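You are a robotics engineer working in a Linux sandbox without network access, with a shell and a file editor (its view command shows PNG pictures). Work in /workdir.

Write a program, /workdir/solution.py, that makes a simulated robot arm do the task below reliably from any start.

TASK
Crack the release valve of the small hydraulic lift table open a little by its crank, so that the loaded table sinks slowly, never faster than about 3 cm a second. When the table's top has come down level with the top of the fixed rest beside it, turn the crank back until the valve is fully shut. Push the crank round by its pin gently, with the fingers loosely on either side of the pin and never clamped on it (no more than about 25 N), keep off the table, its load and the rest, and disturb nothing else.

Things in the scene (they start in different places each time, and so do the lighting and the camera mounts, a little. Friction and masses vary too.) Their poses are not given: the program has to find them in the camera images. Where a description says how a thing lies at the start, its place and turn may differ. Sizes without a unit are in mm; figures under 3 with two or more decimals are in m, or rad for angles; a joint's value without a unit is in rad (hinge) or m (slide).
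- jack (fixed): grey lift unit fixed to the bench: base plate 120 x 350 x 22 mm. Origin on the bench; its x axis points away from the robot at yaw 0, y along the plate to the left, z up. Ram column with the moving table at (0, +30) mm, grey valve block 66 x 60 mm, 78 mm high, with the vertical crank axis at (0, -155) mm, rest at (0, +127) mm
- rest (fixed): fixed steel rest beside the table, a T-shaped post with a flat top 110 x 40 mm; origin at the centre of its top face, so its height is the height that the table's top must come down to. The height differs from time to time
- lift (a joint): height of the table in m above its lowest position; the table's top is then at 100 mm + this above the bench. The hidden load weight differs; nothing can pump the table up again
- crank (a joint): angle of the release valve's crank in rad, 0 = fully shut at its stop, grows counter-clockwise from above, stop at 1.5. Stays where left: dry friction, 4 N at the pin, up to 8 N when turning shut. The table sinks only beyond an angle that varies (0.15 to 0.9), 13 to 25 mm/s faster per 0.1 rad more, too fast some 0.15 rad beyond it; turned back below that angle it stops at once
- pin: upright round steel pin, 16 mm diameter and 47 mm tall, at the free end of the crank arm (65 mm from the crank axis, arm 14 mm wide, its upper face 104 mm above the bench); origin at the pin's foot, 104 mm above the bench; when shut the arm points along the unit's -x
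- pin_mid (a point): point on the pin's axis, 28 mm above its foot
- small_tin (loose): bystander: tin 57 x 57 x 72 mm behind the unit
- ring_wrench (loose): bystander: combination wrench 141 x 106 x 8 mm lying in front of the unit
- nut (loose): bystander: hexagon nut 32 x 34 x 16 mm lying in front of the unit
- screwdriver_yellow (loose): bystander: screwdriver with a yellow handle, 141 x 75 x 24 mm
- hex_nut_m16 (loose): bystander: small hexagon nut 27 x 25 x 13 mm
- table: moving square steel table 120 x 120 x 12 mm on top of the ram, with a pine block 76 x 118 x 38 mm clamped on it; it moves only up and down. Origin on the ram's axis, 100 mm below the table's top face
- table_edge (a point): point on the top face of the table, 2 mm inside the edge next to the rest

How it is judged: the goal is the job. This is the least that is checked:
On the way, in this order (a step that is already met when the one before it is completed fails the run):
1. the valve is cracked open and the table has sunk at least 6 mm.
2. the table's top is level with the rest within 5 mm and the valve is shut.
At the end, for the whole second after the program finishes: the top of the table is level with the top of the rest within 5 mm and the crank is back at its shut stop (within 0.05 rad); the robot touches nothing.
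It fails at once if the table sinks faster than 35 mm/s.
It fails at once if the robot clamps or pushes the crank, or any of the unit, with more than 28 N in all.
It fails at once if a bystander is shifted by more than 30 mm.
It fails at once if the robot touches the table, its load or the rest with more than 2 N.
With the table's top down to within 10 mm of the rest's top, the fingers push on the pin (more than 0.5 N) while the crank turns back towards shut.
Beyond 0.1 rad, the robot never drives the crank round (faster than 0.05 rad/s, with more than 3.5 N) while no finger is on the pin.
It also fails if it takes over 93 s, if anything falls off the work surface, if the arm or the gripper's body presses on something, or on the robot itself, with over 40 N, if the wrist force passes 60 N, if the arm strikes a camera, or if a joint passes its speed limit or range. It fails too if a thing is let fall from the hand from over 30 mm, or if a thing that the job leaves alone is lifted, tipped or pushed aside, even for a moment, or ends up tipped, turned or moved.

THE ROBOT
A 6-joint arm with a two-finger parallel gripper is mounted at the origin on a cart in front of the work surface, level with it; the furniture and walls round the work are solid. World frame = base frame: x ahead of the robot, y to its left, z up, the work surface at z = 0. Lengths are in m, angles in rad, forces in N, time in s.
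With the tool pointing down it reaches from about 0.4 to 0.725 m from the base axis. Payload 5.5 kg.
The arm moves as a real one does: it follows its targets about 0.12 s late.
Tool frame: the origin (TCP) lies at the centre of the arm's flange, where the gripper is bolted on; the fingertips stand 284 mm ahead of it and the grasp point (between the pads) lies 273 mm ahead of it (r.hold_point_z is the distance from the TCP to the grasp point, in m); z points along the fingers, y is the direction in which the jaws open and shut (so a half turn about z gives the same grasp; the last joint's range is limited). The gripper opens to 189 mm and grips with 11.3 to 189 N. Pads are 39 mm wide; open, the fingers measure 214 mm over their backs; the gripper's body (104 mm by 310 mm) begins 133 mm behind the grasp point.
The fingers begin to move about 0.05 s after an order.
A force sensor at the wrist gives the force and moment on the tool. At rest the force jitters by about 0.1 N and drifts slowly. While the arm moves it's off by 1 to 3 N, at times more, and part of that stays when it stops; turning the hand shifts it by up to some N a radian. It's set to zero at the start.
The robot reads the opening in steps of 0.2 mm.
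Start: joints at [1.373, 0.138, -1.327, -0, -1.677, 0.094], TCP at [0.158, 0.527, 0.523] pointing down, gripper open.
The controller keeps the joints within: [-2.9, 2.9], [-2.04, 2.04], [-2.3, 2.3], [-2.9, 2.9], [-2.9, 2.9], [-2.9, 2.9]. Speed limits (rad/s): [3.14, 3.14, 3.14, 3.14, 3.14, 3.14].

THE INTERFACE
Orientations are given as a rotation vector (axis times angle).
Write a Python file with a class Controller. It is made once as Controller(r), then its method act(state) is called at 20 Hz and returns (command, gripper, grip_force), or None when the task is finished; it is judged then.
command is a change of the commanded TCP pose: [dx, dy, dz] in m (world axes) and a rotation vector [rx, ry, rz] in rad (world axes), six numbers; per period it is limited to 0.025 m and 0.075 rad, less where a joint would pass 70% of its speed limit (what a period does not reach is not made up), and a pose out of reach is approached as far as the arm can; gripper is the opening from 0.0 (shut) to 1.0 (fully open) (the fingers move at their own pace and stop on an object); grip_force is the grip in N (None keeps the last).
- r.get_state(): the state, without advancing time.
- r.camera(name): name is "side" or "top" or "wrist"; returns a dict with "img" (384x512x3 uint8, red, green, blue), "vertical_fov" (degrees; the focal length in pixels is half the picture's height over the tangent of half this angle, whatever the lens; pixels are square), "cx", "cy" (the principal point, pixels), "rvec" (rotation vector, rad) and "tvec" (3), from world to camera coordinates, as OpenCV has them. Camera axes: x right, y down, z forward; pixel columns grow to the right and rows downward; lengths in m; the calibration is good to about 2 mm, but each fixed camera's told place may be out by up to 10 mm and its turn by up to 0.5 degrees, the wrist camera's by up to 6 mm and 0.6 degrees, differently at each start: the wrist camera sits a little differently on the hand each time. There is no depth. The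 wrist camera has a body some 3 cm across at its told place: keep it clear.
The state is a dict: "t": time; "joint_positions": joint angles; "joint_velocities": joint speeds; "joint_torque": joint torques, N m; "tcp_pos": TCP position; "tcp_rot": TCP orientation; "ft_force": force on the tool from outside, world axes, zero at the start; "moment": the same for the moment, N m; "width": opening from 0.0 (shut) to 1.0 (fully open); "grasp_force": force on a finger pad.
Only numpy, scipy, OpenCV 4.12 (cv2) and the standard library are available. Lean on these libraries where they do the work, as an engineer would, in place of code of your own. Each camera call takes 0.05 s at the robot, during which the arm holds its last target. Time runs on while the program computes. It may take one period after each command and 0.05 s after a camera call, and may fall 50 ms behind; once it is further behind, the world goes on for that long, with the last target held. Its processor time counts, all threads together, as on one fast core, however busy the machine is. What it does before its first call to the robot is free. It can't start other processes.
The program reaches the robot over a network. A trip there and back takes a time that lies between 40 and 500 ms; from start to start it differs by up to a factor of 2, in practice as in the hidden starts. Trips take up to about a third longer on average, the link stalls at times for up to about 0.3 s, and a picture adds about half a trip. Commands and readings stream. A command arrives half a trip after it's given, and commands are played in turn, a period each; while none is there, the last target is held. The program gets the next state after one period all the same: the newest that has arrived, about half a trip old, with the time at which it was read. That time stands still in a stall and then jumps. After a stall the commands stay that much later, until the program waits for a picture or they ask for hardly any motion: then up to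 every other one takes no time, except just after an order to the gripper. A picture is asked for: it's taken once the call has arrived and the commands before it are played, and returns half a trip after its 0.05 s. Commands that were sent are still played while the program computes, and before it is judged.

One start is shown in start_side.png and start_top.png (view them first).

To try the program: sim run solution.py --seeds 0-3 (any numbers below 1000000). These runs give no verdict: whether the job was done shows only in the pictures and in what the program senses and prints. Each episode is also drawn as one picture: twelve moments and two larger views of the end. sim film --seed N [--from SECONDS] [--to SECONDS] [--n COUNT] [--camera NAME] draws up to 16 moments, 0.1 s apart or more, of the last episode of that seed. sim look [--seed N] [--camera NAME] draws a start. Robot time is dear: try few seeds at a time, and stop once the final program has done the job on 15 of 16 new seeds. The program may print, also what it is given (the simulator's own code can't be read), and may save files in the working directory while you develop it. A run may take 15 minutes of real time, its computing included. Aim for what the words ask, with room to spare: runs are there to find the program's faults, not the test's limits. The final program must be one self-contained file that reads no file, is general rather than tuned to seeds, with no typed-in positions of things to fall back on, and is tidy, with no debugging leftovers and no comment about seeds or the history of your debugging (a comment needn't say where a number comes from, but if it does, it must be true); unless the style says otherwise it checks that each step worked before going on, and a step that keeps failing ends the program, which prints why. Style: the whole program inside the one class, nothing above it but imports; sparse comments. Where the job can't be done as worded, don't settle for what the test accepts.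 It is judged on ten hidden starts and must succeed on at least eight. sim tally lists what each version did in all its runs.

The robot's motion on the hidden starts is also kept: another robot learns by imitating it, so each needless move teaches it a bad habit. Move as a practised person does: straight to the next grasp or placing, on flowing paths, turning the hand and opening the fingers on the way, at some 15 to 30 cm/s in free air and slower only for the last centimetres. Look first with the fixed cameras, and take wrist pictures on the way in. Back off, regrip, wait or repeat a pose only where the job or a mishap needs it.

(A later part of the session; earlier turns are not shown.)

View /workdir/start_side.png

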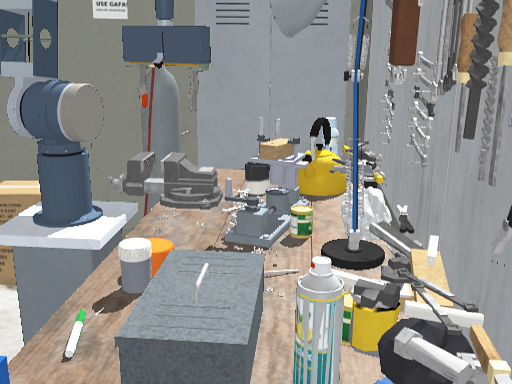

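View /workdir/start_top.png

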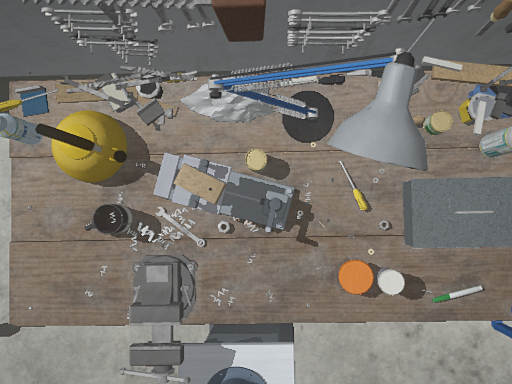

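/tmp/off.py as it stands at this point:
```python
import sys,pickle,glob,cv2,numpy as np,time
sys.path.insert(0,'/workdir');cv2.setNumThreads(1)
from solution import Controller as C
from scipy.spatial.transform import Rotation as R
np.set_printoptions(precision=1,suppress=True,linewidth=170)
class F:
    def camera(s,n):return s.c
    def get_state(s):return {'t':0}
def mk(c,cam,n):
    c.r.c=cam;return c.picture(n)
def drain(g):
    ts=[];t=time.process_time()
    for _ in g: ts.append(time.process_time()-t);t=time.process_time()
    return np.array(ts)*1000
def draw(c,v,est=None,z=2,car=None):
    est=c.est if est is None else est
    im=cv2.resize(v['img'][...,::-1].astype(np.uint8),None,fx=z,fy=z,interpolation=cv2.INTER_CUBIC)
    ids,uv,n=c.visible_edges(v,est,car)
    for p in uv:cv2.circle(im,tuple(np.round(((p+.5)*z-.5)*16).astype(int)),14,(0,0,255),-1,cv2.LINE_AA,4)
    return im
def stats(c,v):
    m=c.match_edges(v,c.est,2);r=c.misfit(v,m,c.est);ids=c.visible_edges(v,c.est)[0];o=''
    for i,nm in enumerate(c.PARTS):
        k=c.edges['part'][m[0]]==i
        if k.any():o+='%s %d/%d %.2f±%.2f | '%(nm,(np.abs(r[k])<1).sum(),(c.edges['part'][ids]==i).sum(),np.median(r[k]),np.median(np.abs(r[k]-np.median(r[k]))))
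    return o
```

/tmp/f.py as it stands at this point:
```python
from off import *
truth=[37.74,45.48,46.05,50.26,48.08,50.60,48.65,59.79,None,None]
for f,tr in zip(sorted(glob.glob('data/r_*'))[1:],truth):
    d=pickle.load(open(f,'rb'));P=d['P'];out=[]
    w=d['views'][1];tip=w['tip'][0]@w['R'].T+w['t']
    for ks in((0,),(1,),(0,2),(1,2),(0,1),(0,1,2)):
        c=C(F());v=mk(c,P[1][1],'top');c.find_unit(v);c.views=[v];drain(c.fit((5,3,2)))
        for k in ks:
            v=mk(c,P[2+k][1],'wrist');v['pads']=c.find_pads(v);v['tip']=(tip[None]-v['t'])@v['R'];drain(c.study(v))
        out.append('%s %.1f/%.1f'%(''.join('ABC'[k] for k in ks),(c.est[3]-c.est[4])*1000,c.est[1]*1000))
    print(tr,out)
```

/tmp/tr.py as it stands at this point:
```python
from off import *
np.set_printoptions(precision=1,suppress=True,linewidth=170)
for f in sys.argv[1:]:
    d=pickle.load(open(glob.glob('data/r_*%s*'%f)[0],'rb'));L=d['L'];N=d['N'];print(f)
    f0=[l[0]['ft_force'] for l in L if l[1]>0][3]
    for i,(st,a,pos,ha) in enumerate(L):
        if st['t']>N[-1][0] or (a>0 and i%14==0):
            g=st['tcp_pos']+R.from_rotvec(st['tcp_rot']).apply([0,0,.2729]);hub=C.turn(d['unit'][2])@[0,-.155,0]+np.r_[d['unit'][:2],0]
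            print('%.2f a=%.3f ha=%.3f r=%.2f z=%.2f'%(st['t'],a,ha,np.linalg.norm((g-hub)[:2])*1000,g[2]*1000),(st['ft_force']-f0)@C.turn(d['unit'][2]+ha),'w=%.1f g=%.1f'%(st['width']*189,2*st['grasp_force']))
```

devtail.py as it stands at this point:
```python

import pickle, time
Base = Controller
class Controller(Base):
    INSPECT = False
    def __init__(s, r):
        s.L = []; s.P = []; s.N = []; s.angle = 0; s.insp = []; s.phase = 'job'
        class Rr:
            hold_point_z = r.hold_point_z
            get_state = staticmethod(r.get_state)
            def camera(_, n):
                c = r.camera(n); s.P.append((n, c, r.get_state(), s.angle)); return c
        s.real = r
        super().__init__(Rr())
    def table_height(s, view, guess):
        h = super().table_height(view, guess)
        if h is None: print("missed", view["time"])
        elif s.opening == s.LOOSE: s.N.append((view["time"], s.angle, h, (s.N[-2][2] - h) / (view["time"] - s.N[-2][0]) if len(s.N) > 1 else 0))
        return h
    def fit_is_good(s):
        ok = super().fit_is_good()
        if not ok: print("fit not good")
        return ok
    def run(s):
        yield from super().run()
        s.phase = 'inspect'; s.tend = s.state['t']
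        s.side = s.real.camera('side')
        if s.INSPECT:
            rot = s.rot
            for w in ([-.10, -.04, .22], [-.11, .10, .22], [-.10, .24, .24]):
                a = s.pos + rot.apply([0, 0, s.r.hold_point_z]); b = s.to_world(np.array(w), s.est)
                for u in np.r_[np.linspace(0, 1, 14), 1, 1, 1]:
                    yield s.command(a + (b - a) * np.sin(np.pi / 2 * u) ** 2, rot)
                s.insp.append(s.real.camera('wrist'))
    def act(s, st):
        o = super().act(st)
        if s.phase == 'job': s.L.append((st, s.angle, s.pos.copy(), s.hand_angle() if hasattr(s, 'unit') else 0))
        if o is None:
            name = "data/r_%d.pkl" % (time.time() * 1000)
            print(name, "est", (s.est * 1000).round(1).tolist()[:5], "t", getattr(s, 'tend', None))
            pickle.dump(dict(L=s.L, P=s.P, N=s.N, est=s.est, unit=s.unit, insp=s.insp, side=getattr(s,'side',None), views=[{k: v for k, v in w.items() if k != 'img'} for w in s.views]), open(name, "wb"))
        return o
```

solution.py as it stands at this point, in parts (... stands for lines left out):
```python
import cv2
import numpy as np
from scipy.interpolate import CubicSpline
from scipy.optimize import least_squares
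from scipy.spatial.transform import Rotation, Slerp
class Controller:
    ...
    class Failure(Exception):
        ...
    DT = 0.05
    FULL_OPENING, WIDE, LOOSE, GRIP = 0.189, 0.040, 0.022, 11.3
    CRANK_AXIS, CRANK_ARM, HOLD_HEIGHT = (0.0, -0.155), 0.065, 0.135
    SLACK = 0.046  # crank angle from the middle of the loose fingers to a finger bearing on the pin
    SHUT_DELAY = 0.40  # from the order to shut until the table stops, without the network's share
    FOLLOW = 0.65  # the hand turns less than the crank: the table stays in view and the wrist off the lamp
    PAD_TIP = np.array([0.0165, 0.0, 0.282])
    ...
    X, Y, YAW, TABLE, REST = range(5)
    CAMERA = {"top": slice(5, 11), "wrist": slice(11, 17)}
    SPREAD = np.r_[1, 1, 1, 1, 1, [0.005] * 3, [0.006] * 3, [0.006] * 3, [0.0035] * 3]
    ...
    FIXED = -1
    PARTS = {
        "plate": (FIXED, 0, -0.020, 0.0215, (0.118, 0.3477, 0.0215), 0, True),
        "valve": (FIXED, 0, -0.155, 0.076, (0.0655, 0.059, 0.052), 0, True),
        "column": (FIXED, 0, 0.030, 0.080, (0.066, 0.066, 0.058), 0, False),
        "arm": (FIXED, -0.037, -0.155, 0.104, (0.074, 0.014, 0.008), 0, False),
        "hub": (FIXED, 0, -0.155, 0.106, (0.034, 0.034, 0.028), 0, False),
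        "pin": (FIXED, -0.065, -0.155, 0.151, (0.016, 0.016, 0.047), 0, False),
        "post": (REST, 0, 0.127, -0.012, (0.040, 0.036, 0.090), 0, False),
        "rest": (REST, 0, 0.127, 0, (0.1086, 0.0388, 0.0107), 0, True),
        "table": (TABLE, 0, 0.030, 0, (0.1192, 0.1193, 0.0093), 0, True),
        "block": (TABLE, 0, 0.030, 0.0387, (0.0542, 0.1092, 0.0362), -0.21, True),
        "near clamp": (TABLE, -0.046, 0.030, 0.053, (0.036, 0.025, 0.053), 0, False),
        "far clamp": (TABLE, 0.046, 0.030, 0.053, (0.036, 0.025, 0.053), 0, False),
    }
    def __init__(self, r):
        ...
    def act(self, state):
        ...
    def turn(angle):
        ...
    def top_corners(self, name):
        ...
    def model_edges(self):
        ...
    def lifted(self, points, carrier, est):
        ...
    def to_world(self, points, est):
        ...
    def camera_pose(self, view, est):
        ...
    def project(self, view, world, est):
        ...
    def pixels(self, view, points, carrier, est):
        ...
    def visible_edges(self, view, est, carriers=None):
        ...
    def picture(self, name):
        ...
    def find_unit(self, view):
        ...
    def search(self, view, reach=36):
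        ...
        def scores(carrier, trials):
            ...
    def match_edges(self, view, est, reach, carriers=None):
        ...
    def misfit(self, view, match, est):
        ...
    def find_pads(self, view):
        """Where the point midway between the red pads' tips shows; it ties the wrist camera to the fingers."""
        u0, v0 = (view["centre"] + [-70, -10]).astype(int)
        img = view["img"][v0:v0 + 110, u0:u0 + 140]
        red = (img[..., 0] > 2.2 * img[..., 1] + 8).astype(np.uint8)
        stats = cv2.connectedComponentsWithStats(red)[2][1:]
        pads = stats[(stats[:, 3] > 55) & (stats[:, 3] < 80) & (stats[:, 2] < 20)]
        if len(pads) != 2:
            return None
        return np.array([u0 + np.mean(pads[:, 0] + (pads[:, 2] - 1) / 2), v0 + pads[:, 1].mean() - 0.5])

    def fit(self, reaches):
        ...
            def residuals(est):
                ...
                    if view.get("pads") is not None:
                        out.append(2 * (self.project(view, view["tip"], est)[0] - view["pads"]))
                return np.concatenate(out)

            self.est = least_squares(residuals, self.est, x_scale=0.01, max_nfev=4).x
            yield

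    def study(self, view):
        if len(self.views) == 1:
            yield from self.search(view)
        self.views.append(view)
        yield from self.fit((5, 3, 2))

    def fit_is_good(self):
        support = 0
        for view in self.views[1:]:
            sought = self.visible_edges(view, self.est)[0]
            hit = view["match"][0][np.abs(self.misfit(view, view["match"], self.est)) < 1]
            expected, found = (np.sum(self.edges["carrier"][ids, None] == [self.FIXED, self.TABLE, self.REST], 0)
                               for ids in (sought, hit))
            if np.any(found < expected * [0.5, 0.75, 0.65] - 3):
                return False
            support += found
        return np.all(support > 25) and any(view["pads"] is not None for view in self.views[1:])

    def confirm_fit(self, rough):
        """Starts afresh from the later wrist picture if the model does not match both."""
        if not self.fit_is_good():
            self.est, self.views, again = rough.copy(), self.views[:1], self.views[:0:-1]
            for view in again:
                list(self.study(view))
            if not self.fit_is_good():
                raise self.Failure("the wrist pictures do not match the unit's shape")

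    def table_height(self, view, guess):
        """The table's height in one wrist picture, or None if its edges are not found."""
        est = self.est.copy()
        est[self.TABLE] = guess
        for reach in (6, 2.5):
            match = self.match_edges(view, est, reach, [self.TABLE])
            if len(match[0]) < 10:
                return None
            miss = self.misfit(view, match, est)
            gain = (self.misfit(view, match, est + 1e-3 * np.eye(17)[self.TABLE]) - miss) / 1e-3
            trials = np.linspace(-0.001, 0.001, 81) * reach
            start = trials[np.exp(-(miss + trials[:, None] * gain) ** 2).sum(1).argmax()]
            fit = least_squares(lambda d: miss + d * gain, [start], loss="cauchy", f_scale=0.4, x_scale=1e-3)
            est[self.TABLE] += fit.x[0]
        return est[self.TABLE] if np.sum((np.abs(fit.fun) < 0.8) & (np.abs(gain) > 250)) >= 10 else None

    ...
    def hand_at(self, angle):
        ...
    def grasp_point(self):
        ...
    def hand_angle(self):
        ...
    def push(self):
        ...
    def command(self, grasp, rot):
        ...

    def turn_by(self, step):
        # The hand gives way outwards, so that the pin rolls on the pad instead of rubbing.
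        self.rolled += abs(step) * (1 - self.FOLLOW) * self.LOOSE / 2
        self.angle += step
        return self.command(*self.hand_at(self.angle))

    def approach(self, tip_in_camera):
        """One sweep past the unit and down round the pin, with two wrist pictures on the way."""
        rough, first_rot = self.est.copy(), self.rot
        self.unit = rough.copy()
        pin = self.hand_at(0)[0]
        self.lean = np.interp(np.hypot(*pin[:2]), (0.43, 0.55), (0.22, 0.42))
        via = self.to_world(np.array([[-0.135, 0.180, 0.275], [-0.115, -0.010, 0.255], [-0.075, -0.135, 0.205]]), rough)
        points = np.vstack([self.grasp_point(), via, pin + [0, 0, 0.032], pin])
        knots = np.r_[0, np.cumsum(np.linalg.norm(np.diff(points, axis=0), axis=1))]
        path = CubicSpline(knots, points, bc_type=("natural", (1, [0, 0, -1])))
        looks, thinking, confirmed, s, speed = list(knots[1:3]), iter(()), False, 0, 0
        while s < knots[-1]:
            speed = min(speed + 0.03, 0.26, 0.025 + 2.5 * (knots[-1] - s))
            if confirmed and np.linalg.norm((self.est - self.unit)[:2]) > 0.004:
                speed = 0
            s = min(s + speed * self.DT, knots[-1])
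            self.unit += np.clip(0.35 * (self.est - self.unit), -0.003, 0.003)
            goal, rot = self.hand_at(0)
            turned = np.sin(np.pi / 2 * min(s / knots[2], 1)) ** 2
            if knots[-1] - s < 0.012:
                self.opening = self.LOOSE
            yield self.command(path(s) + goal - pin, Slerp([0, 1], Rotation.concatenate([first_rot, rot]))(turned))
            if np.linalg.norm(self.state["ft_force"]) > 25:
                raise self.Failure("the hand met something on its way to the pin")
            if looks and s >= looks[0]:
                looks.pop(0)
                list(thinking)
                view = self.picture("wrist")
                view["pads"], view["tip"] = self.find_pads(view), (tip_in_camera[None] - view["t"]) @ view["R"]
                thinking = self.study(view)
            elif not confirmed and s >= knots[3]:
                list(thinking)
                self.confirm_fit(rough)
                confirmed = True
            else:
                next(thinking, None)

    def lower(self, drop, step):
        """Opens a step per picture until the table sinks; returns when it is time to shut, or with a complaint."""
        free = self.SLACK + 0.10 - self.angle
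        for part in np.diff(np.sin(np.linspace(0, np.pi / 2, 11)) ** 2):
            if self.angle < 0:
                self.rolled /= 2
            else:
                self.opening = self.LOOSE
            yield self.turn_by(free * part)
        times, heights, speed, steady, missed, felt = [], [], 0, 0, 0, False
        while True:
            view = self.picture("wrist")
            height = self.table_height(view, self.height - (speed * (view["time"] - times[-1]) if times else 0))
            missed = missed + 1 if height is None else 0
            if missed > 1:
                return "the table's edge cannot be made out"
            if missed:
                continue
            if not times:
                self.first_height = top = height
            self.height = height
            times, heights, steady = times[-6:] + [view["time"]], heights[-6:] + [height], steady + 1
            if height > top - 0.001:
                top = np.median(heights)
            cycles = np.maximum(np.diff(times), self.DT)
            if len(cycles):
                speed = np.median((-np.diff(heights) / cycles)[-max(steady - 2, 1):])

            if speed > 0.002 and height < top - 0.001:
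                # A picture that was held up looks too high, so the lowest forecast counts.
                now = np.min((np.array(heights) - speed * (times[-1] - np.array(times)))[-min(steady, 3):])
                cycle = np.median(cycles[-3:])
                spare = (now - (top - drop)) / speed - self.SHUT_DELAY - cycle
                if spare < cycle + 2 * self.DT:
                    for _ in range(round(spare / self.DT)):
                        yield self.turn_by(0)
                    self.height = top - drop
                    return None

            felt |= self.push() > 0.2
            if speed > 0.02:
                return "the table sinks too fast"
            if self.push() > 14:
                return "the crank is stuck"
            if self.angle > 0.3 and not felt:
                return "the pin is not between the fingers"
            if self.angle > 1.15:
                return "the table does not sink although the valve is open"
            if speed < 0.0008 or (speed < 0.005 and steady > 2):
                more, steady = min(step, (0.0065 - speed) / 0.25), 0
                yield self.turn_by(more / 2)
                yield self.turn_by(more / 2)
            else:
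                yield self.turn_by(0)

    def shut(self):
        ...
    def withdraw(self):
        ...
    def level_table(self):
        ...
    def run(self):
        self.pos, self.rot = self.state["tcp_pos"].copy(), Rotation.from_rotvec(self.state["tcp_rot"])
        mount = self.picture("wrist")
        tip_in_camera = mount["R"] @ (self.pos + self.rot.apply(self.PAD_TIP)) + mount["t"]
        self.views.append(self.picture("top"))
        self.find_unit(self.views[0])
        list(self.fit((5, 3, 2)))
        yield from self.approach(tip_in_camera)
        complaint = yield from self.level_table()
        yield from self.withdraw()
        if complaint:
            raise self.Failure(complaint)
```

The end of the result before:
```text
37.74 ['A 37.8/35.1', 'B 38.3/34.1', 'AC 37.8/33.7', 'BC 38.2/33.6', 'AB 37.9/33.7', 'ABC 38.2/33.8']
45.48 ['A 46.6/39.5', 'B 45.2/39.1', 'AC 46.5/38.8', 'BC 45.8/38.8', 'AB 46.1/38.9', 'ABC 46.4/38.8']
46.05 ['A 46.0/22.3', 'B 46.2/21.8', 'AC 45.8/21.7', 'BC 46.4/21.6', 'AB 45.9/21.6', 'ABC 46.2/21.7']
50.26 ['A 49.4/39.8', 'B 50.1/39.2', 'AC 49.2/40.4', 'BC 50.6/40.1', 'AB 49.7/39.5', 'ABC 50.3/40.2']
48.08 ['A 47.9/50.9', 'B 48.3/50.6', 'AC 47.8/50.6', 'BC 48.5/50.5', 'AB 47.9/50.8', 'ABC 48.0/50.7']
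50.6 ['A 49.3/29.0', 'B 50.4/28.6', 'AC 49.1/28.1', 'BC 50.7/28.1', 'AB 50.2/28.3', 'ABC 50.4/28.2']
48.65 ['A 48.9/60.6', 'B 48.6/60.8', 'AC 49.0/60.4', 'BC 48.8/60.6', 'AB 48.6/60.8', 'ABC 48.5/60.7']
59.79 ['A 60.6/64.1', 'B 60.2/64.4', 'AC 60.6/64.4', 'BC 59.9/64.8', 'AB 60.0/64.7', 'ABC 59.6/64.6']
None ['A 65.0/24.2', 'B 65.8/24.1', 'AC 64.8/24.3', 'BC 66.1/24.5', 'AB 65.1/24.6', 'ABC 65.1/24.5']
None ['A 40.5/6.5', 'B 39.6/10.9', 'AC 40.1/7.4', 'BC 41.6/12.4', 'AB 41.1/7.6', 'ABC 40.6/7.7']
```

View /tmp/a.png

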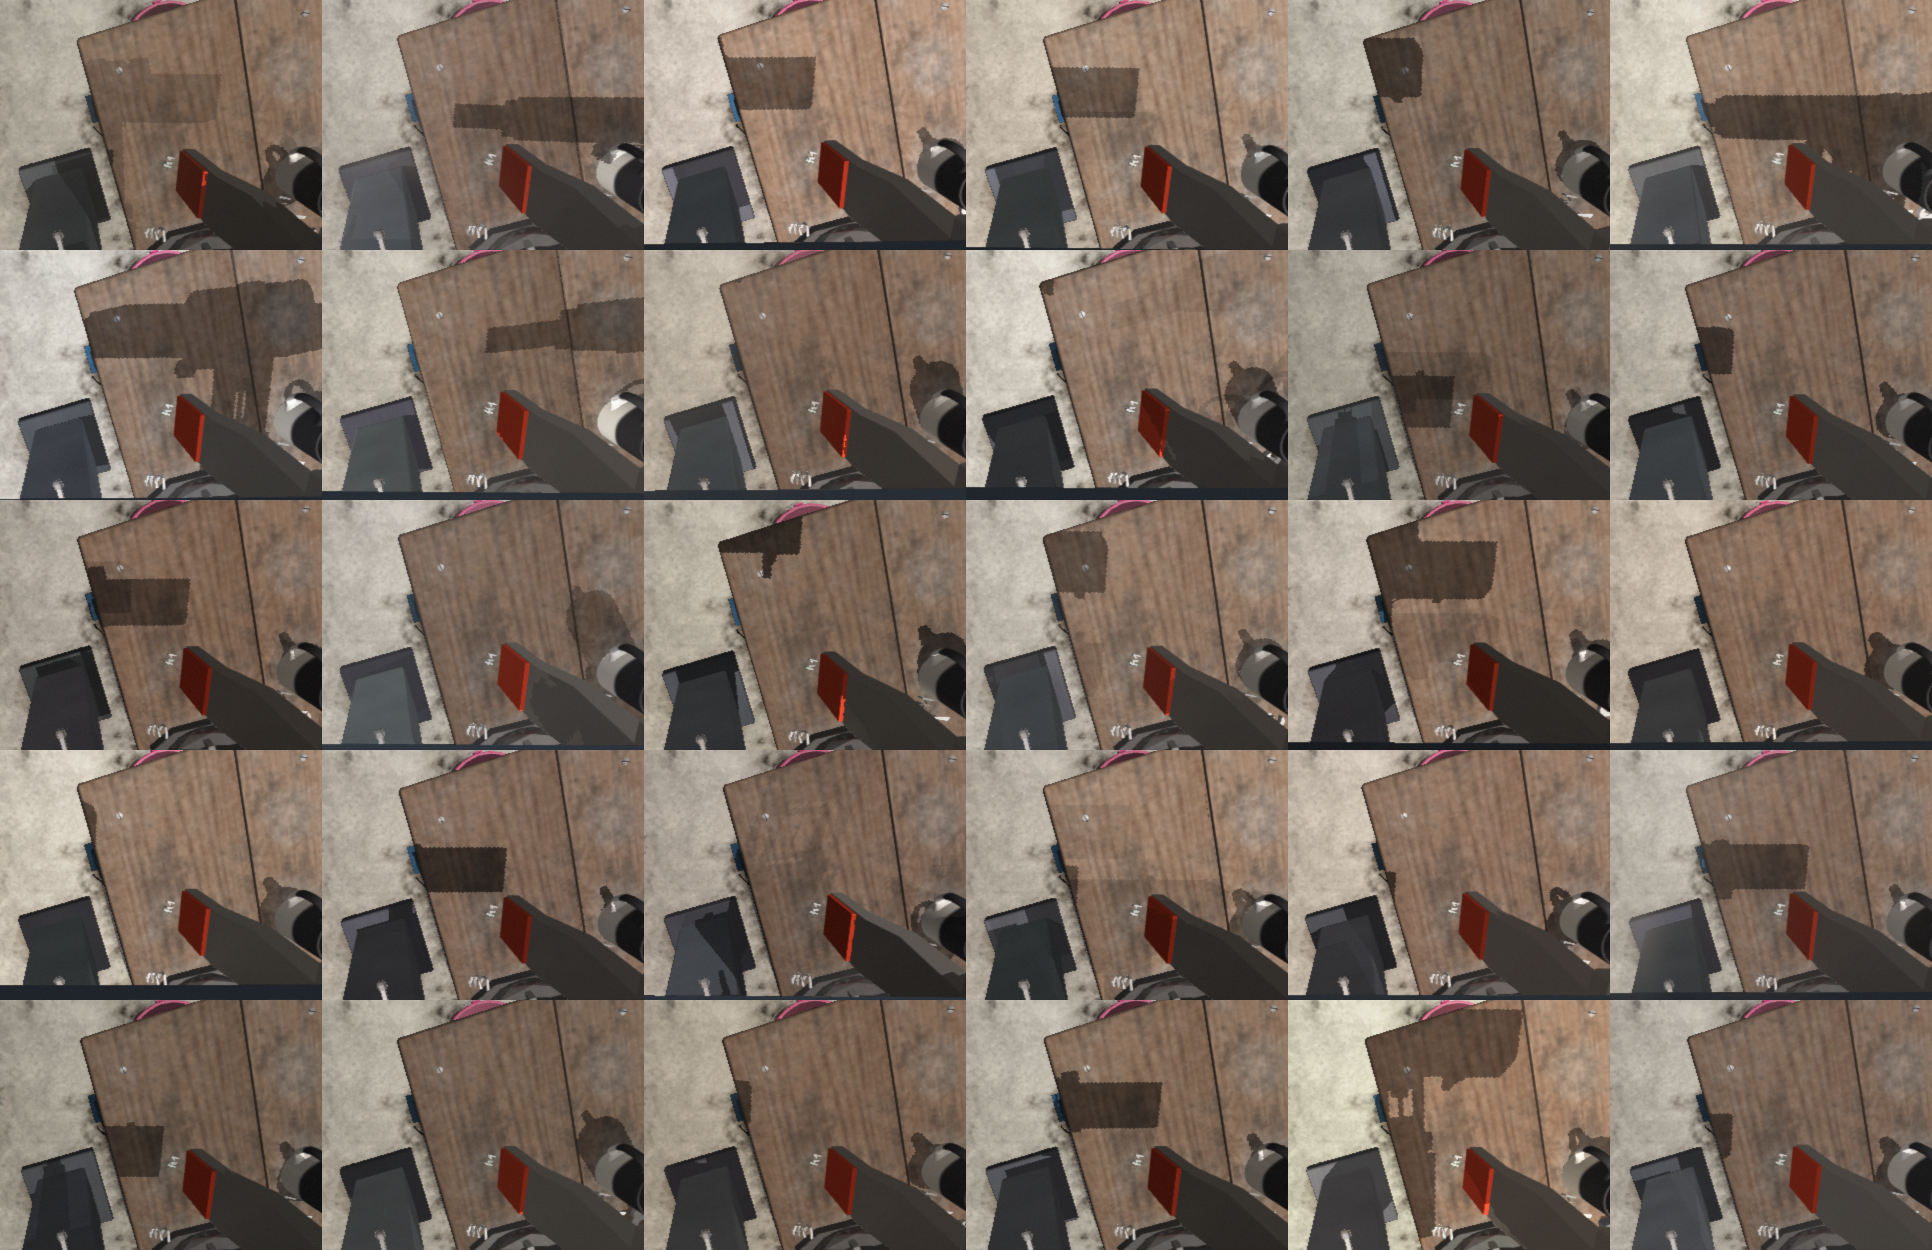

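```bash
cd /workdir; python3 - <<'E'
s=open('solution.py').read()
def rep(a,b):
    global s
    assert a in s,a
    s=s.replace(a,b)
rep('''        red = (img[..., 0] > 2.2 * img[..., 1] + 8).astype(np.uint8)
        stats = cv2.connectedComponentsWithStats(red)[2][1:]
''','''        redness = np.clip(300 * (img @ [1, -2, 1]) / (img[..., 0] + 20), 0, 255).astype(np.uint8)
        red = cv2.threshold(redness, 0, 1, cv2.THRESH_OTSU)[1]
        stats = cv2.connectedComponentsWithStats(cv2.morphologyEx(red, cv2.MORPH_OPEN, np.ones((5, 1))))[2][1:]
''')
a=s.index("    def study(self");b=s.index("    def fit_is_good")
s=s[:a]+'''    def study(self, view):
        """Adds a wrist picture to the estimate; the hand aims by it only if the model matches."""
        view["pads"], view["tip"] = self.find_pads(view), (self.tip_in_camera[None] - view["t"]) @ view["R"]
        if len(self.views) == 1:
            yield from self.search(view)
        self.views.append(view)
        yield from self.fit((5, 3, 2))
        self.matched = self.fit_is_good()
        if self.matched:
            self.aim = self.est.copy()

'''+s[b:]
a=s.index("    def confirm_fit");b=s.index("    def table_height")
s=s[:a]+s[b:]
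a=s.index("    def approach(self");b=s.index("    def lower(self")
s=s[:a]+'''    def approach(self):
        """One sweep past the unit and down round the pin, with a picture abreast of the table and one at the pin."""
        rough, first_rot = self.est.copy(), self.rot
        self.aim, self.unit = rough.copy(), rough.copy()
        pin = self.hand_at(0)[0]
        self.lean = np.interp(np.hypot(*pin[:2]), (0.43, 0.55), (0.22, 0.42))
        via = self.to_world(np.array([[-0.135, 0.180, 0.275], [-0.115, 0.010, 0.255], [-0.075, -0.135, 0.205]]), rough)
        points = np.vstack([self.grasp_point(), via, pin + [0, 0, 0.032], pin])
        knots = np.r_[0, np.cumsum(np.linalg.norm(np.diff(points, axis=0), axis=1))]
        path = CubicSpline(knots, points, bc_type=("natural", (1, [0, 0, -1])))
        abreast, above, end = knots[[2, 3, 5]]
        s = speed = 0

        def glide(to, arriving=0.26, meanwhile=iter(())):
            nonlocal s, speed
            while abs(to - s) > 1e-9:
                speed = min(speed + 0.035, 0.26, arriving + 3.5 * abs(to - s), 0.025 + 2.5 * (end - s))
                s += np.clip(to - s, -speed * self.DT, speed * self.DT)
                self.unit += np.clip(0.35 * (self.aim - self.unit), -0.003, 0.003)
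                goal, rot = self.hand_at(0)
                turned = np.sin(np.pi / 2 * min(s / abreast, 1)) ** 2
                yield self.command(path(s) + goal - pin, Slerp([0, 1], Rotation.concatenate([first_rot, rot]))(turned))
                if np.linalg.norm(self.state["ft_force"]) > 25:
                    raise self.Failure("the hand met something on its way to the pin")
                next(meanwhile, None)
            list(meanwhile)

        for earlier in (0, 0.05, 0.15):
            yield from glide(abreast - earlier, arriving=0.05)  # any faster and the picture blurs
            self.est, self.views = rough.copy(), self.views[:1]
            yield from glide(above, meanwhile=self.study(self.picture("wrist")))
            if self.matched:
                yield from glide(end - 0.02)
                yield from glide(end, meanwhile=self.study(self.picture("wrist")))
                if self.matched:
                    return
            speed = 0
        raise self.Failure("the wrist pictures do not match the unit's shape")

'''+s[b:]
rep('''            if self.angle < 0:
                self.rolled /= 2
''','''            self.unit += 0.5 * (self.aim - self.unit)
            if self.angle < 0:
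                self.rolled /= 2
''')
rep("        tip_in_camera = mount","        self.tip_in_camera = mount")
rep("self.approach(tip_in_camera)","self.approach()")
open('solution.py','w').write(s)
E
cat > /tmp/f.py <<'E'
from off import *
for f in sorted(glob.glob('data/r_*'))[1:]:
    d=pickle.load(open(f,'rb'));P=d['P'];w=d['views'][1]
    c=C(F());c.tip_in_camera=w['tip'][0]@w['R'].T+w['t'];v=mk(c,P[1][1],'top');c.find_unit(v);c.views=[v];drain(c.fit((5,3,2)));o=[]
    for k in (3,4)[:len(P)-3]:
        v=mk(c,P[k][1],'wrist');drain(c.study(v));o+=[c.matched,v['pads'],round((c.est[3]-c.est[4])*1000,1)]
    print(*o,'old',[w['pads'] for w in d['views'][1:]])
E
OMP_NUM_THREADS=1 python3 /tmp/f.py
sed -i 's/INSPECT = False/INSPECT = True/' devtail.py; cat solution.py devtail.py > dev.py; sim run dev.py --seeds 100;  sim run dev.py --seeds 106; sim run dev.py --seeds 104; python3 /tmp/sm.py 3
python3 - <<'E'
import sys;sys.path.insert(0,'/tmp')
from off import *
np.set_printoptions(precision=0,suppress=True,linewidth=190)
L=pickle.load(open(sorted(glob.glob('data/r_*'))[-1],'rb'))['L'][:115];g=np.array([l[0]['tcp_pos']+R.from_rotvec(l[0]['tcp_rot']).apply([0,0,.273]) for l in L]);t=np.array([l[0]['t'] for l in L])
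print(np.linalg.norm(np.diff(g,axis=0),axis=1)/np.maximum(np.diff(t),1e-3)*100,np.diff(t)*100)
E
```

```text
True [250.2 208.5] 38.3 True [250.2 208.5] 38.2 old [array([250.2, 209.5]), array([250.5, 209. ])]
True [257.2 209.5] 45.2 True [257.5 210. ] 45.7 old [array([257.5, 210.5]), array([257.5, 210.5])]
True [255.2 206.5] 46.2 True [255.2 205.5] 46.4 old [array([255.5, 206.5]), array([255.5, 206.5])]
True [257. 210.] 50.1 True [257.2 210.5] 50.6 old [array([257.2, 210. ]), array([257.2, 210.5])]
True [256.5 203.5] 48.3 True [256.8 203.5] 48.5 old [array([257.2, 204. ]), array([256.8, 204. ])]
True [255.5 206.5] 50.5 True [255.8 206.5] 50.6 old [array([255.5, 208. ]), array([255.5, 208.5])]
True [256.8 206.5] 48.6 True [257.  206.5] 48.8 old [array([257.2, 206.5]), array([257., 207.])]
True [256.8 209.5] 60.2 True [256.8 209.5] 59.9 old [array([256.2, 209.5]), array([256.8, 210. ])]
True [262. 202.] 65.8 True [262.2 201.5] 66.1 old [array([262.2, 203. ]), array([262.2, 202.5])]
True [255.  209.5] 39.6 True [255.  209.5] 41.5 old [array([255.2, 210. ]), array([255., 210.])]
True [255.8 205.5] 56.5 old [None, None]
seed 100: ran (23.31 s, 0.06 s of it while the program computed)
  peaks (forces smoothed over 0.04 s; joint_speed as a share of its limit): {'wrist_N': 17.29, 'joint_speed': 0.26}
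  printed:
    The valve is shut, with the table's top +1.6 mm from the rest's.
    data/r_1799220797214.pkl est [572.8, 12.6, -283.6, 181.0, 138.1] t 18.9
seed 100 drawn, picture: /workdir/pics/film_28_100.png
1 run
seed 106: ran (28.93 s, 0.05 s of it while the program computed)
  peaks (forces smoothed over 0.04 s; joint_speed as a share of its limit): {'wrist_N': 11.38, 'joint_speed': 0.3}
  printed:
    The valve is shut, with the table's top +1.2 mm from the rest's.
    data/r_1799220889778.pkl est [552.9, 22.3, -113.5, 184.5, 128.2] t 24.5
seed 106 drawn, picture: /workdir/pics/film_29_106.png
1 run
seed 104: ran (23.12 s, 0.16 s of it while the program computed)
  peaks (forces smoothed over 0.04 s; joint_speed as a share of its limit): {'wrist_N': 16.47, 'joint_speed': 0.25}
  printed:
    The valve is shut, with the table's top +1.3 mm from the rest's.
    data/r_1799220963145.pkl est [572.1, 43.9, -250.1, 181.3, 135.9] t 18.65
seed 104 drawn, picture: /workdir/pics/film_30_104.png
1 run
data/r_1799220797214.pkl [ 572.83   12.65 -283.58  180.96  138.1 ] unit-est [ 0. -0. -0.]
    plate 79/81 0.29±0.07 | valve 41/46 -0.12±0.41 | rest 56/56 -0.02±0.06 | table 95/96 -0.03±0.12 | block 105/107 0.03±0.15 |  [255.  209.5]
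    plate 68/68 -0.20±0.15 | valve 19/28 0.36±0.46 | table 99/105 -0.29±0.20 | block 52/53 -0.02±0.39 |  [254.75 209.5 ]
    open contact 0.028..0.042 stop -0.061 end -0.075 fric 9.2 gmax 12.2 Fmax 17.0 | amax 0.63 v 10.0 vmax 10.3 h0 +0.78 drift -0.14 jump 0.46 cyc 0.18 maxcyc 0.24  T 5.6 15.4 18.9
    INSPECT table-rest +0.64  rest +0.11
data/r_1799220889778.pkl [ 552.89   22.35 -113.48  184.49  128.22] unit-est [ 0. -0.  0.]
    plate 26/26 -0.15±0.04 | valve 42/46 0.01±0.50 | rest 45/45 0.03±0.08 | table 69/69 -0.01±0.07 | block 106/109 -0.12±0.16 |  [255.75 205.5 ]
    plate 69/70 0.08±0.05 | valve 27/29 0.15±0.26 | table 99/105 0.03±0.12 | block 48/49 -0.14±0.24 |  [256.  205.5]
    open contact 0.031..0.049 stop -0.051 end -0.063 fric 7.5 gmax 10.2 Fmax 14.0 | amax 0.78 v 7.5 vmax 10.4 h0 -0.32 drift -0.62 jump 0.10 cyc 0.19 maxcyc 0.34  T 5.8 21.0 24.4
    INSPECT table-rest +0.95  rest -0.39
data/r_1799220963145.pkl [ 572.13   43.86 -250.12  181.27  135.9 ] unit-est [0. 0. 0.]
    plate 78/81 0.16±0.15 | valve 38/46 -0.17±0.25 | rest 56/56 -0.03±0.10 | table 95/95 -0.29±0.22 | block 108/109 -0.03±0.13 |  [254.  208.5]
    plate 68/70 -0.04±0.08 | valve 28/28 0.21±0.14 | table 99/105 -0.08±0.11 | block 49/51 0.02±0.11 |  [253.75 208.5 ]
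    open contact 0.038..0.053 stop -0.055 end -0.068 fric 8.7 gmax 11.8 Fmax 17.8 | amax 0.61 v 8.5 vmax 8.9 h0 -0.18 drift -0.50 jump 0.05 cyc 0.17 maxcyc 0.22  T 5.4 15.5 18.6
    INSPECT table-rest +0.70  rest +0.85
[ 0.  0.  1.  4.  8. 12. 17. 21. 25. 28. 31. 31. 32. 31. 31. 30. 30. 30. 29. 29. 28. 28. 27. 27. 26. 26. 25. 25. 24. 24. 24. 23. 23. 23. 22. 22. 22. 23. 23. 23. 24. 24. 25. 25. 26. 26. 27.
 26. 25. 23. 20. 17. 12. 10.  5.  1.  3.  8. 12. 16. 20. 23. 26. 26. 26. 26. 26. 25. 25. 25. 19. 17. 18. 18. 17. 15. 13.  9.  3.  3.  5.  6.  6.  6.  5.  4.  4.  3.  2.  1.  2.  2.  2.  3.
  3.  3.  1.  0.  1.  2.  2.  1.  1.  0.  1.  0.  1.  1.  1.  0.  1.  0.  1.  0.] [35.  5.  5.  5.  5.  5.  5.  5.  5.  5.  5.  4.  6.  5.  4.  6.  5.  5.  4.  6.  5.  5.  5.  4.  6.  5.  5.  5.  4.  5.  5.  6.  5.  5.  5.  5.  4.  6.  5.  5.  5.  5.  5.  5.  5.  5.  5.
  5.  5.  4.  6.  5.  5.  5. 17.  5.  5.  4.  6.  4.  6.  5.  5.  5.  5.  5.  5.  5.  5.  5.  5.  5.  5.  5.  5.  5.  4. 17.  4.  5.  6.  5.  5.  4.  6.  5.  5.  5.  5.  5.  5.  5.  5.  5.
  5.  5. 17.  5. 17.  5. 16.  6. 17.  5. 17.  5. 17.  5. 17.  5. 17.  5. 17.  4.]
```

```bash
cd /workdir; python3 /tmp/tr.py 797214 889778 963145 | awk 'NF<3 || NR%4==0' | cut -c1-90
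```

```text
797214
8.71 a=0.398 ha=0.379 r=66.22 z=135.49 [2.  0.6 1.1] w=21.9 g=1.7
15.42 a=0.632 ha=0.634 r=67.27 z=135.48 [2.7 0.7 1.6] w=21.9 g=2.5
15.62 a=0.562 ha=0.634 r=67.24 z=135.51 [2.7 0.7 1.4] w=21.9 g=2.5
15.82 a=0.432 ha=0.578 r=65.50 z=138.46 [-0.4 -2.   0.5] w=21.9 g=0.0
16.02 a=0.302 ha=0.462 r=65.82 z=138.86 [ 2.8 -7.3 -4.1] w=22.1 g=5.5
16.21 a=0.172 ha=0.333 r=66.35 z=138.84 [ 2.8 -7.4 -3.5] w=22.1 g=6.0
16.42 a=0.046 ha=0.194 r=66.97 z=138.83 [ 3.2 -7.7 -1.9] w=22.1 g=6.6
16.62 a=-0.016 ha=0.067 r=67.47 z=138.79 [-0.9 -7.3  1.2] w=22.1 g=8.0
16.82 a=-0.025 ha=-0.005 r=67.51 z=138.70 [-9.8 -9.5  4. ] w=22.1 g=9.8
17.02 a=-0.033 ha=-0.020 r=67.57 z=138.72 [-7.9 -9.5  2.6] w=22.1 g=9.4
17.22 a=-0.041 ha=-0.028 r=67.61 z=138.75 [-7.1 -9.4  0.7] w=22.1 g=9.3
17.42 a=-0.049 ha=-0.037 r=67.69 z=138.76 [-6.7 -9.4 -1. ] w=22.1 g=9.2
17.61 a=-0.057 ha=-0.046 r=67.75 z=138.81 [-5.9 -9.2 -2.9] w=22.1 g=9.0
17.82 a=-0.065 ha=-0.056 r=67.83 z=138.83 [-4.7 -9.  -5. ] w=22.1 g=8.8
18.02 a=-0.073 ha=-0.062 r=67.85 z=138.91 [ -2.7 -10.8  -8.7] w=22.1 g=10.7
18.35 a=-0.073 ha=-0.085 r=68.26 z=138.57 [ 0.  -0.5  0.2] w=39.3 g=0.0
18.55 a=-0.073 ha=-0.063 r=72.77 z=139.79 [-1.7 -0.6 -4.5] w=40.0 g=0.0
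18.75 a=-0.073 ha=-0.061 r=71.63 z=170.91 [-0.2 -0.5  2. ] w=40.0 g=0.0
889778
6.13 a=0.182 ha=0.155 r=65.98 z=134.11 [-0.2  0.7 -0.2] w=21.9 g=1.1
12.83 a=0.686 ha=0.668 r=67.37 z=135.49 [-1.1  3.4  0.8] w=21.9 g=2.5
21.06 a=0.776 ha=0.778 r=67.85 z=135.48 [-1.7  4.   1. ] w=21.9 g=2.5
21.27 a=0.706 ha=0.778 r=67.84 z=135.49 [-1.6  4.   1.1] w=21.9 g=2.5
21.47 a=0.576 ha=0.744 r=65.25 z=139.00 [0.4 0.4 1. ] w=21.9 g=0.0
21.67 a=0.446 ha=0.628 r=65.47 z=139.55 [ 0.9 -5.5 -3.4] w=22.1 g=5.3
21.87 a=0.316 ha=0.490 r=65.93 z=139.49 [ 0.6 -6.  -3.3] w=22.1 g=6.0
22.06 a=0.186 ha=0.357 r=66.39 z=139.47 [-0.2 -7.  -2.9] w=22.1 g=6.6
22.27 a=0.058 ha=0.214 r=66.96 z=139.49 [ 0.3 -7.8 -1.4] w=22.1 g=7.1
22.47 a=-0.014 ha=0.079 r=67.54 z=139.47 [ 1.1 -7.5 -0.4] w=22.1 g=7.4
22.67 a=-0.024 ha=-0.005 r=67.93 z=139.47 [ 2.3 -7.6  0.3] w=22.1 g=7.5
22.87 a=-0.032 ha=-0.021 r=67.97 z=139.46 [ 2.7 -7.8  0.6] w=22.1 g=7.5
23.07 a=-0.040 ha=-0.029 r=68.01 z=139.45 [ 2.9 -8.2  0.4] w=22.1 g=7.5
23.27 a=-0.048 ha=-0.037 r=68.04 z=139.46 [ 3.  -8.   0.4] w=22.1 g=7.5
23.47 a=-0.056 ha=-0.046 r=68.09 z=139.45 [ 3.2 -8.   0.3] w=22.1 g=7.5
23.67 a=-0.062 ha=-0.051 r=68.12 z=139.44 [  4.  -10.1  -0.2] w=22.1 g=9.4
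24.00 a=-0.062 ha=-0.071 r=69.87 z=137.52 [-0.2 -0.4 -0.5] w=39.8 g=0.0
24.20 a=-0.062 ha=-0.066 r=73.64 z=146.28 [-0.8 -1.4 -2.4] w=40.0 g=0.0
24.40 a=-0.062 ha=-0.066 r=72.22 z=178.76 [-0.8 -1.3  2.3] w=40.0 g=0.0
963145
7.06 a=0.299 ha=0.285 r=65.68 z=135.58 [1.  1.6 1.3] w=21.9 g=1.3
14.25 a=0.614 ha=0.616 r=67.18 z=135.49 [1.8 2.4 2.4] w=21.9 g=2.3
15.73 a=0.544 ha=0.616 r=67.18 z=135.50 [1.8 2.4 2.5] w=21.9 g=2.3
15.93 a=0.414 ha=0.547 r=65.35 z=138.43 [-0.1 -0.1  0.9] w=21.9 g=0.0
16.13 a=0.284 ha=0.429 r=65.66 z=138.74 [ 1.7 -5.8 -3.9] w=22.1 g=5.7
16.33 a=0.154 ha=0.294 r=66.19 z=138.73 [ 2.7 -7.3 -2.8] w=22.1 g=6.0
16.52 a=0.033 ha=0.166 r=66.73 z=138.73 [ 3.9 -7.  -2.5] w=22.1 g=6.4
16.73 a=-0.018 ha=0.040 r=67.01 z=138.64 [-6.5 -7.5  3.5] w=22.1 g=9.2
16.93 a=-0.026 ha=-0.018 r=67.25 z=138.72 [-6.1 -8.4 -0.2] w=22.1 g=9.0
17.13 a=-0.034 ha=-0.028 r=67.30 z=138.75 [-5.1 -8.4 -3. ] w=22.1 g=8.8
17.32 a=-0.042 ha=-0.037 r=67.36 z=138.81 [-3.9 -8.5 -5. ] w=22.1 g=8.6
17.53 a=-0.050 ha=-0.047 r=67.44 z=138.85 [-2.8 -8.  -7.7] w=22.1 g=8.4
17.73 a=-0.058 ha=-0.055 r=67.42 z=139.01 [-2.7 -9.3 -8.5] w=22.1 g=9.5
18.05 a=-0.060 ha=-0.074 r=67.47 z=139.27 [0.7 0.1 0.5] w=37.6 g=0.0
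18.25 a=-0.060 ha=-0.057 r=71.11 z=138.04 [-1.8  0.1 -4.9] w=40.0 g=0.0
18.45 a=-0.060 ha=-0.049 r=71.74 z=165.19 [ 0.  -0.8  1.2] w=40.0 g=0.0
```

```bash
cd /workdir; sim run solution.py --seeds 300-307 | grep -v "drawn\|printed"
```

```text
seed 300: ran (20.36 s, 0.1 s of it while the program computed)
  peaks (forces smoothed over 0.04 s; joint_speed as a share of its limit): {'wrist_N': 10.48, 'joint_speed': 0.26}
    The valve is shut, with the table's top +1.1 mm from the rest's.
seed 301: ran (22.53 s, 0.09 s of it while the program computed)
  peaks (forces smoothed over 0.04 s; joint_speed as a share of its limit): {'wrist_N': 11.68, 'joint_speed': 0.26}
    The valve is shut, with the table's top +0.8 mm from the rest's.
seed 302: ran (22.72 s, 0.07 s of it while the program computed)
  peaks (forces smoothed over 0.04 s; joint_speed as a share of its limit): {'wrist_N': 11.85, 'joint_speed': 0.27}
    The valve is shut, with the table's top +0.9 mm from the rest's.
seed 303: ran (23.52 s, 0.07 s of it while the program computed)
  peaks (forces smoothed over 0.04 s; joint_speed as a share of its limit): {'wrist_N': 11.74, 'joint_speed': 0.27}
    The valve is shut, with the table's top +0.8 mm from the rest's.
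seed 304: ran (24.25 s, 0.08 s of it while the program computed)
  peaks (forces smoothed over 0.04 s; joint_speed as a share of its limit): {'wrist_N': 11.57, 'joint_speed': 0.28}
    The valve is shut, with the table's top +0.7 mm from the rest's.
seed 305: ran (21.49 s, 0.23 s of it while the program computed)
  peaks (forces smoothed over 0.04 s; joint_speed as a share of its limit): {'wrist_N': 12.41, 'joint_speed': 0.3}
    The valve is shut, with the table's top +0.7 mm from the rest's.
seed 306: ran (20.86 s, 0.12 s of it while the program computed)
  peaks (forces smoothed over 0.04 s; joint_speed as a share of its limit): {'wrist_N': 12.83, 'joint_speed': 0.28}
    The valve is shut, with the table's top -0.1 mm from the rest's.
seed 307: ran (18.26 s, 0.06 s of it while the program computed)
  peaks (forces smoothed over 0.04 s; joint_speed as a share of its limit): {'wrist_N': 14.38, 'joint_speed': 0.31}
    The valve is shut, with the table's top -0.4 mm from the rest's.
8 run
```

```bash
cd /workdir; sim run solution.py --seeds 308-315 | grep -v "drawn\|printed"; sim tally | tail -4; python3 - <<'E'
import cv2,glob
im=[cv2.resize(cv2.imread(sorted(glob.glob('pics/film_*_%d.png'%s))[-1])[675:,:600][40:340,0:480],None,fx=1,fy=1) for s in range(300,316)]
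cv2.imwrite('/tmp/a.png',cv2.vconcat([cv2.hconcat(im[i:i+4]) for i in range(0,16,4)]))
E
cp pics/film_*_307.png /tmp/b.png; grep -n "seed\|debug\|open(" solution.py; wc -l solution.py
```

View /tmp/a.png

View /tmp/b.png

```text
seed 308: ran (20.88 s, 0.15 s of it while the program computed)
  peaks (forces smoothed over 0.04 s; joint_speed as a share of its limit): {'wrist_N': 11.19, 'joint_speed': 0.27}
    The valve is shut, with the table's top +0.9 mm from the rest's.
seed 309: ran (20.76 s, 0.12 s of it while the program computed)
  peaks (forces smoothed over 0.04 s; joint_speed as a share of its limit): {'wrist_N': 12.3, 'joint_speed': 0.28}
    The valve is shut, with the table's top +0.8 mm from the rest's.
seed 310: ran (23.64 s, 0.07 s of it while the program computed)
  peaks (forces smoothed over 0.04 s; joint_speed as a share of its limit): {'wrist_N': 12.2, 'joint_speed': 0.29}
    The valve is shut, with the table's top +0.7 mm from the rest's.
seed 311: ran (19.21 s, 0.09 s of it while the program computed)
  peaks (forces smoothed over 0.04 s; joint_speed as a share of its limit): {'wrist_N': 12.07, 'joint_speed': 0.29}
    The valve is shut, with the table's top +1.1 mm from the rest's.
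seed 312: ran (21.43 s, 0.09 s of it while the program computed)
  peaks (forces smoothed over 0.04 s; joint_speed as a share of its limit): {'wrist_N': 12.67, 'joint_speed': 0.27}
    The valve is shut, with the table's top +1.5 mm from the rest's.
seed 313: ran (21.37 s, 0.27 s of it while the program computed)
  peaks (forces smoothed over 0.04 s; joint_speed as a share of its limit): {'wrist_N': 12.95, 'joint_speed': 0.29}
    The valve is shut, with the table's top +1.1 mm from the rest's.
seed 314: ran (24.96 s, 0.1 s of it while the program computed)
  peaks (forces smoothed over 0.04 s; joint_speed as a share of its limit): {'wrist_N': 11.2, 'joint_speed': 0.28}
    The valve is shut, with the table's top +0.9 mm from the rest's.
seed 315: ran (22.06 s, 0.22 s of it while the program computed)
  peaks (forces smoothed over 0.04 s; joint_speed as a share of its limit): {'wrist_N': 12.49, 'joint_speed': 0.27}
    The valve is shut, with the table's top +1.6 mm from the rest's.
8 run
version 7, solution.py: 8 runs, on seeds 100-107; peak wrist force 16 N, highest fall 0 mm, largest shift of a thing to be left alone 0 mm
version 8, dev.py: 2 runs, on seeds 100,106; peak wrist force 18 N, highest fall 0 mm, largest shift of a thing to be left alone 0 mm
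version 9, dev.py: 3 runs, on seeds 100,104,106; peak wrist force 17 N, highest fall 0 mm, largest shift of a thing to be left alone 0 mm
version 10, solution.py as it stands: 16 runs, on seeds 300-315; peak wrist force 14 N, highest fall 0 mm, largest shift of a thing to be left alone 0 mm
487 solution.py
```

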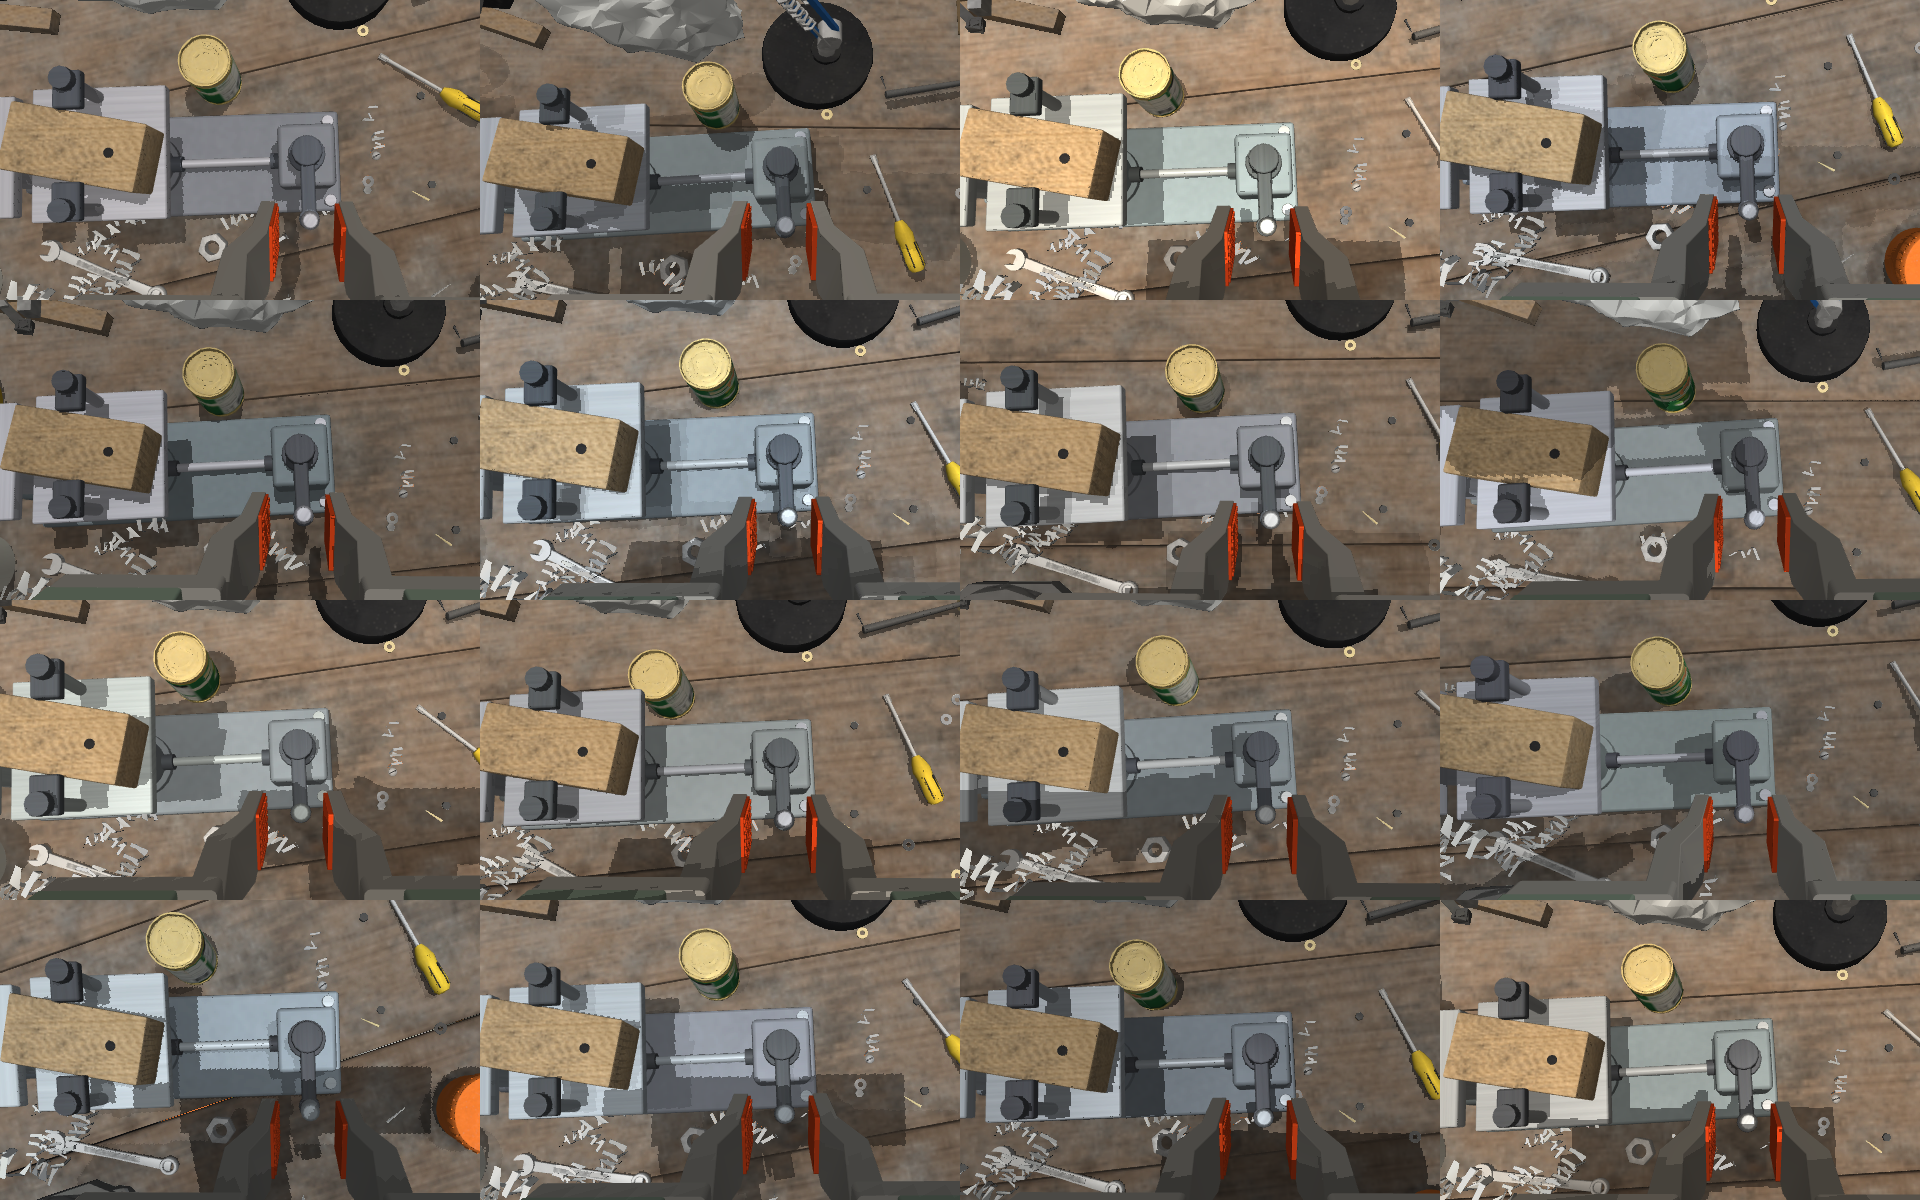

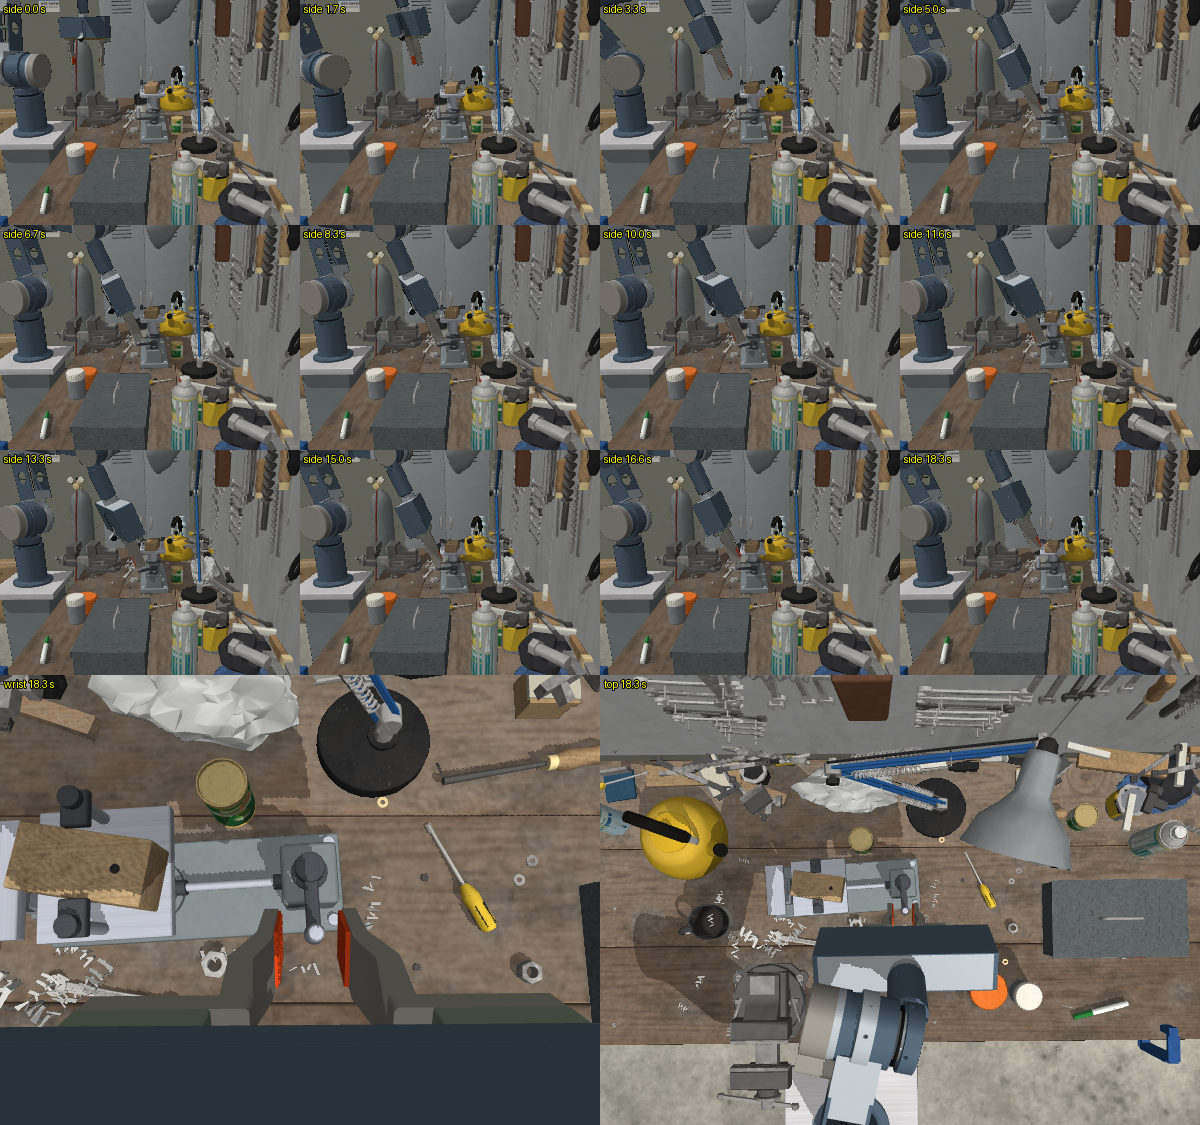

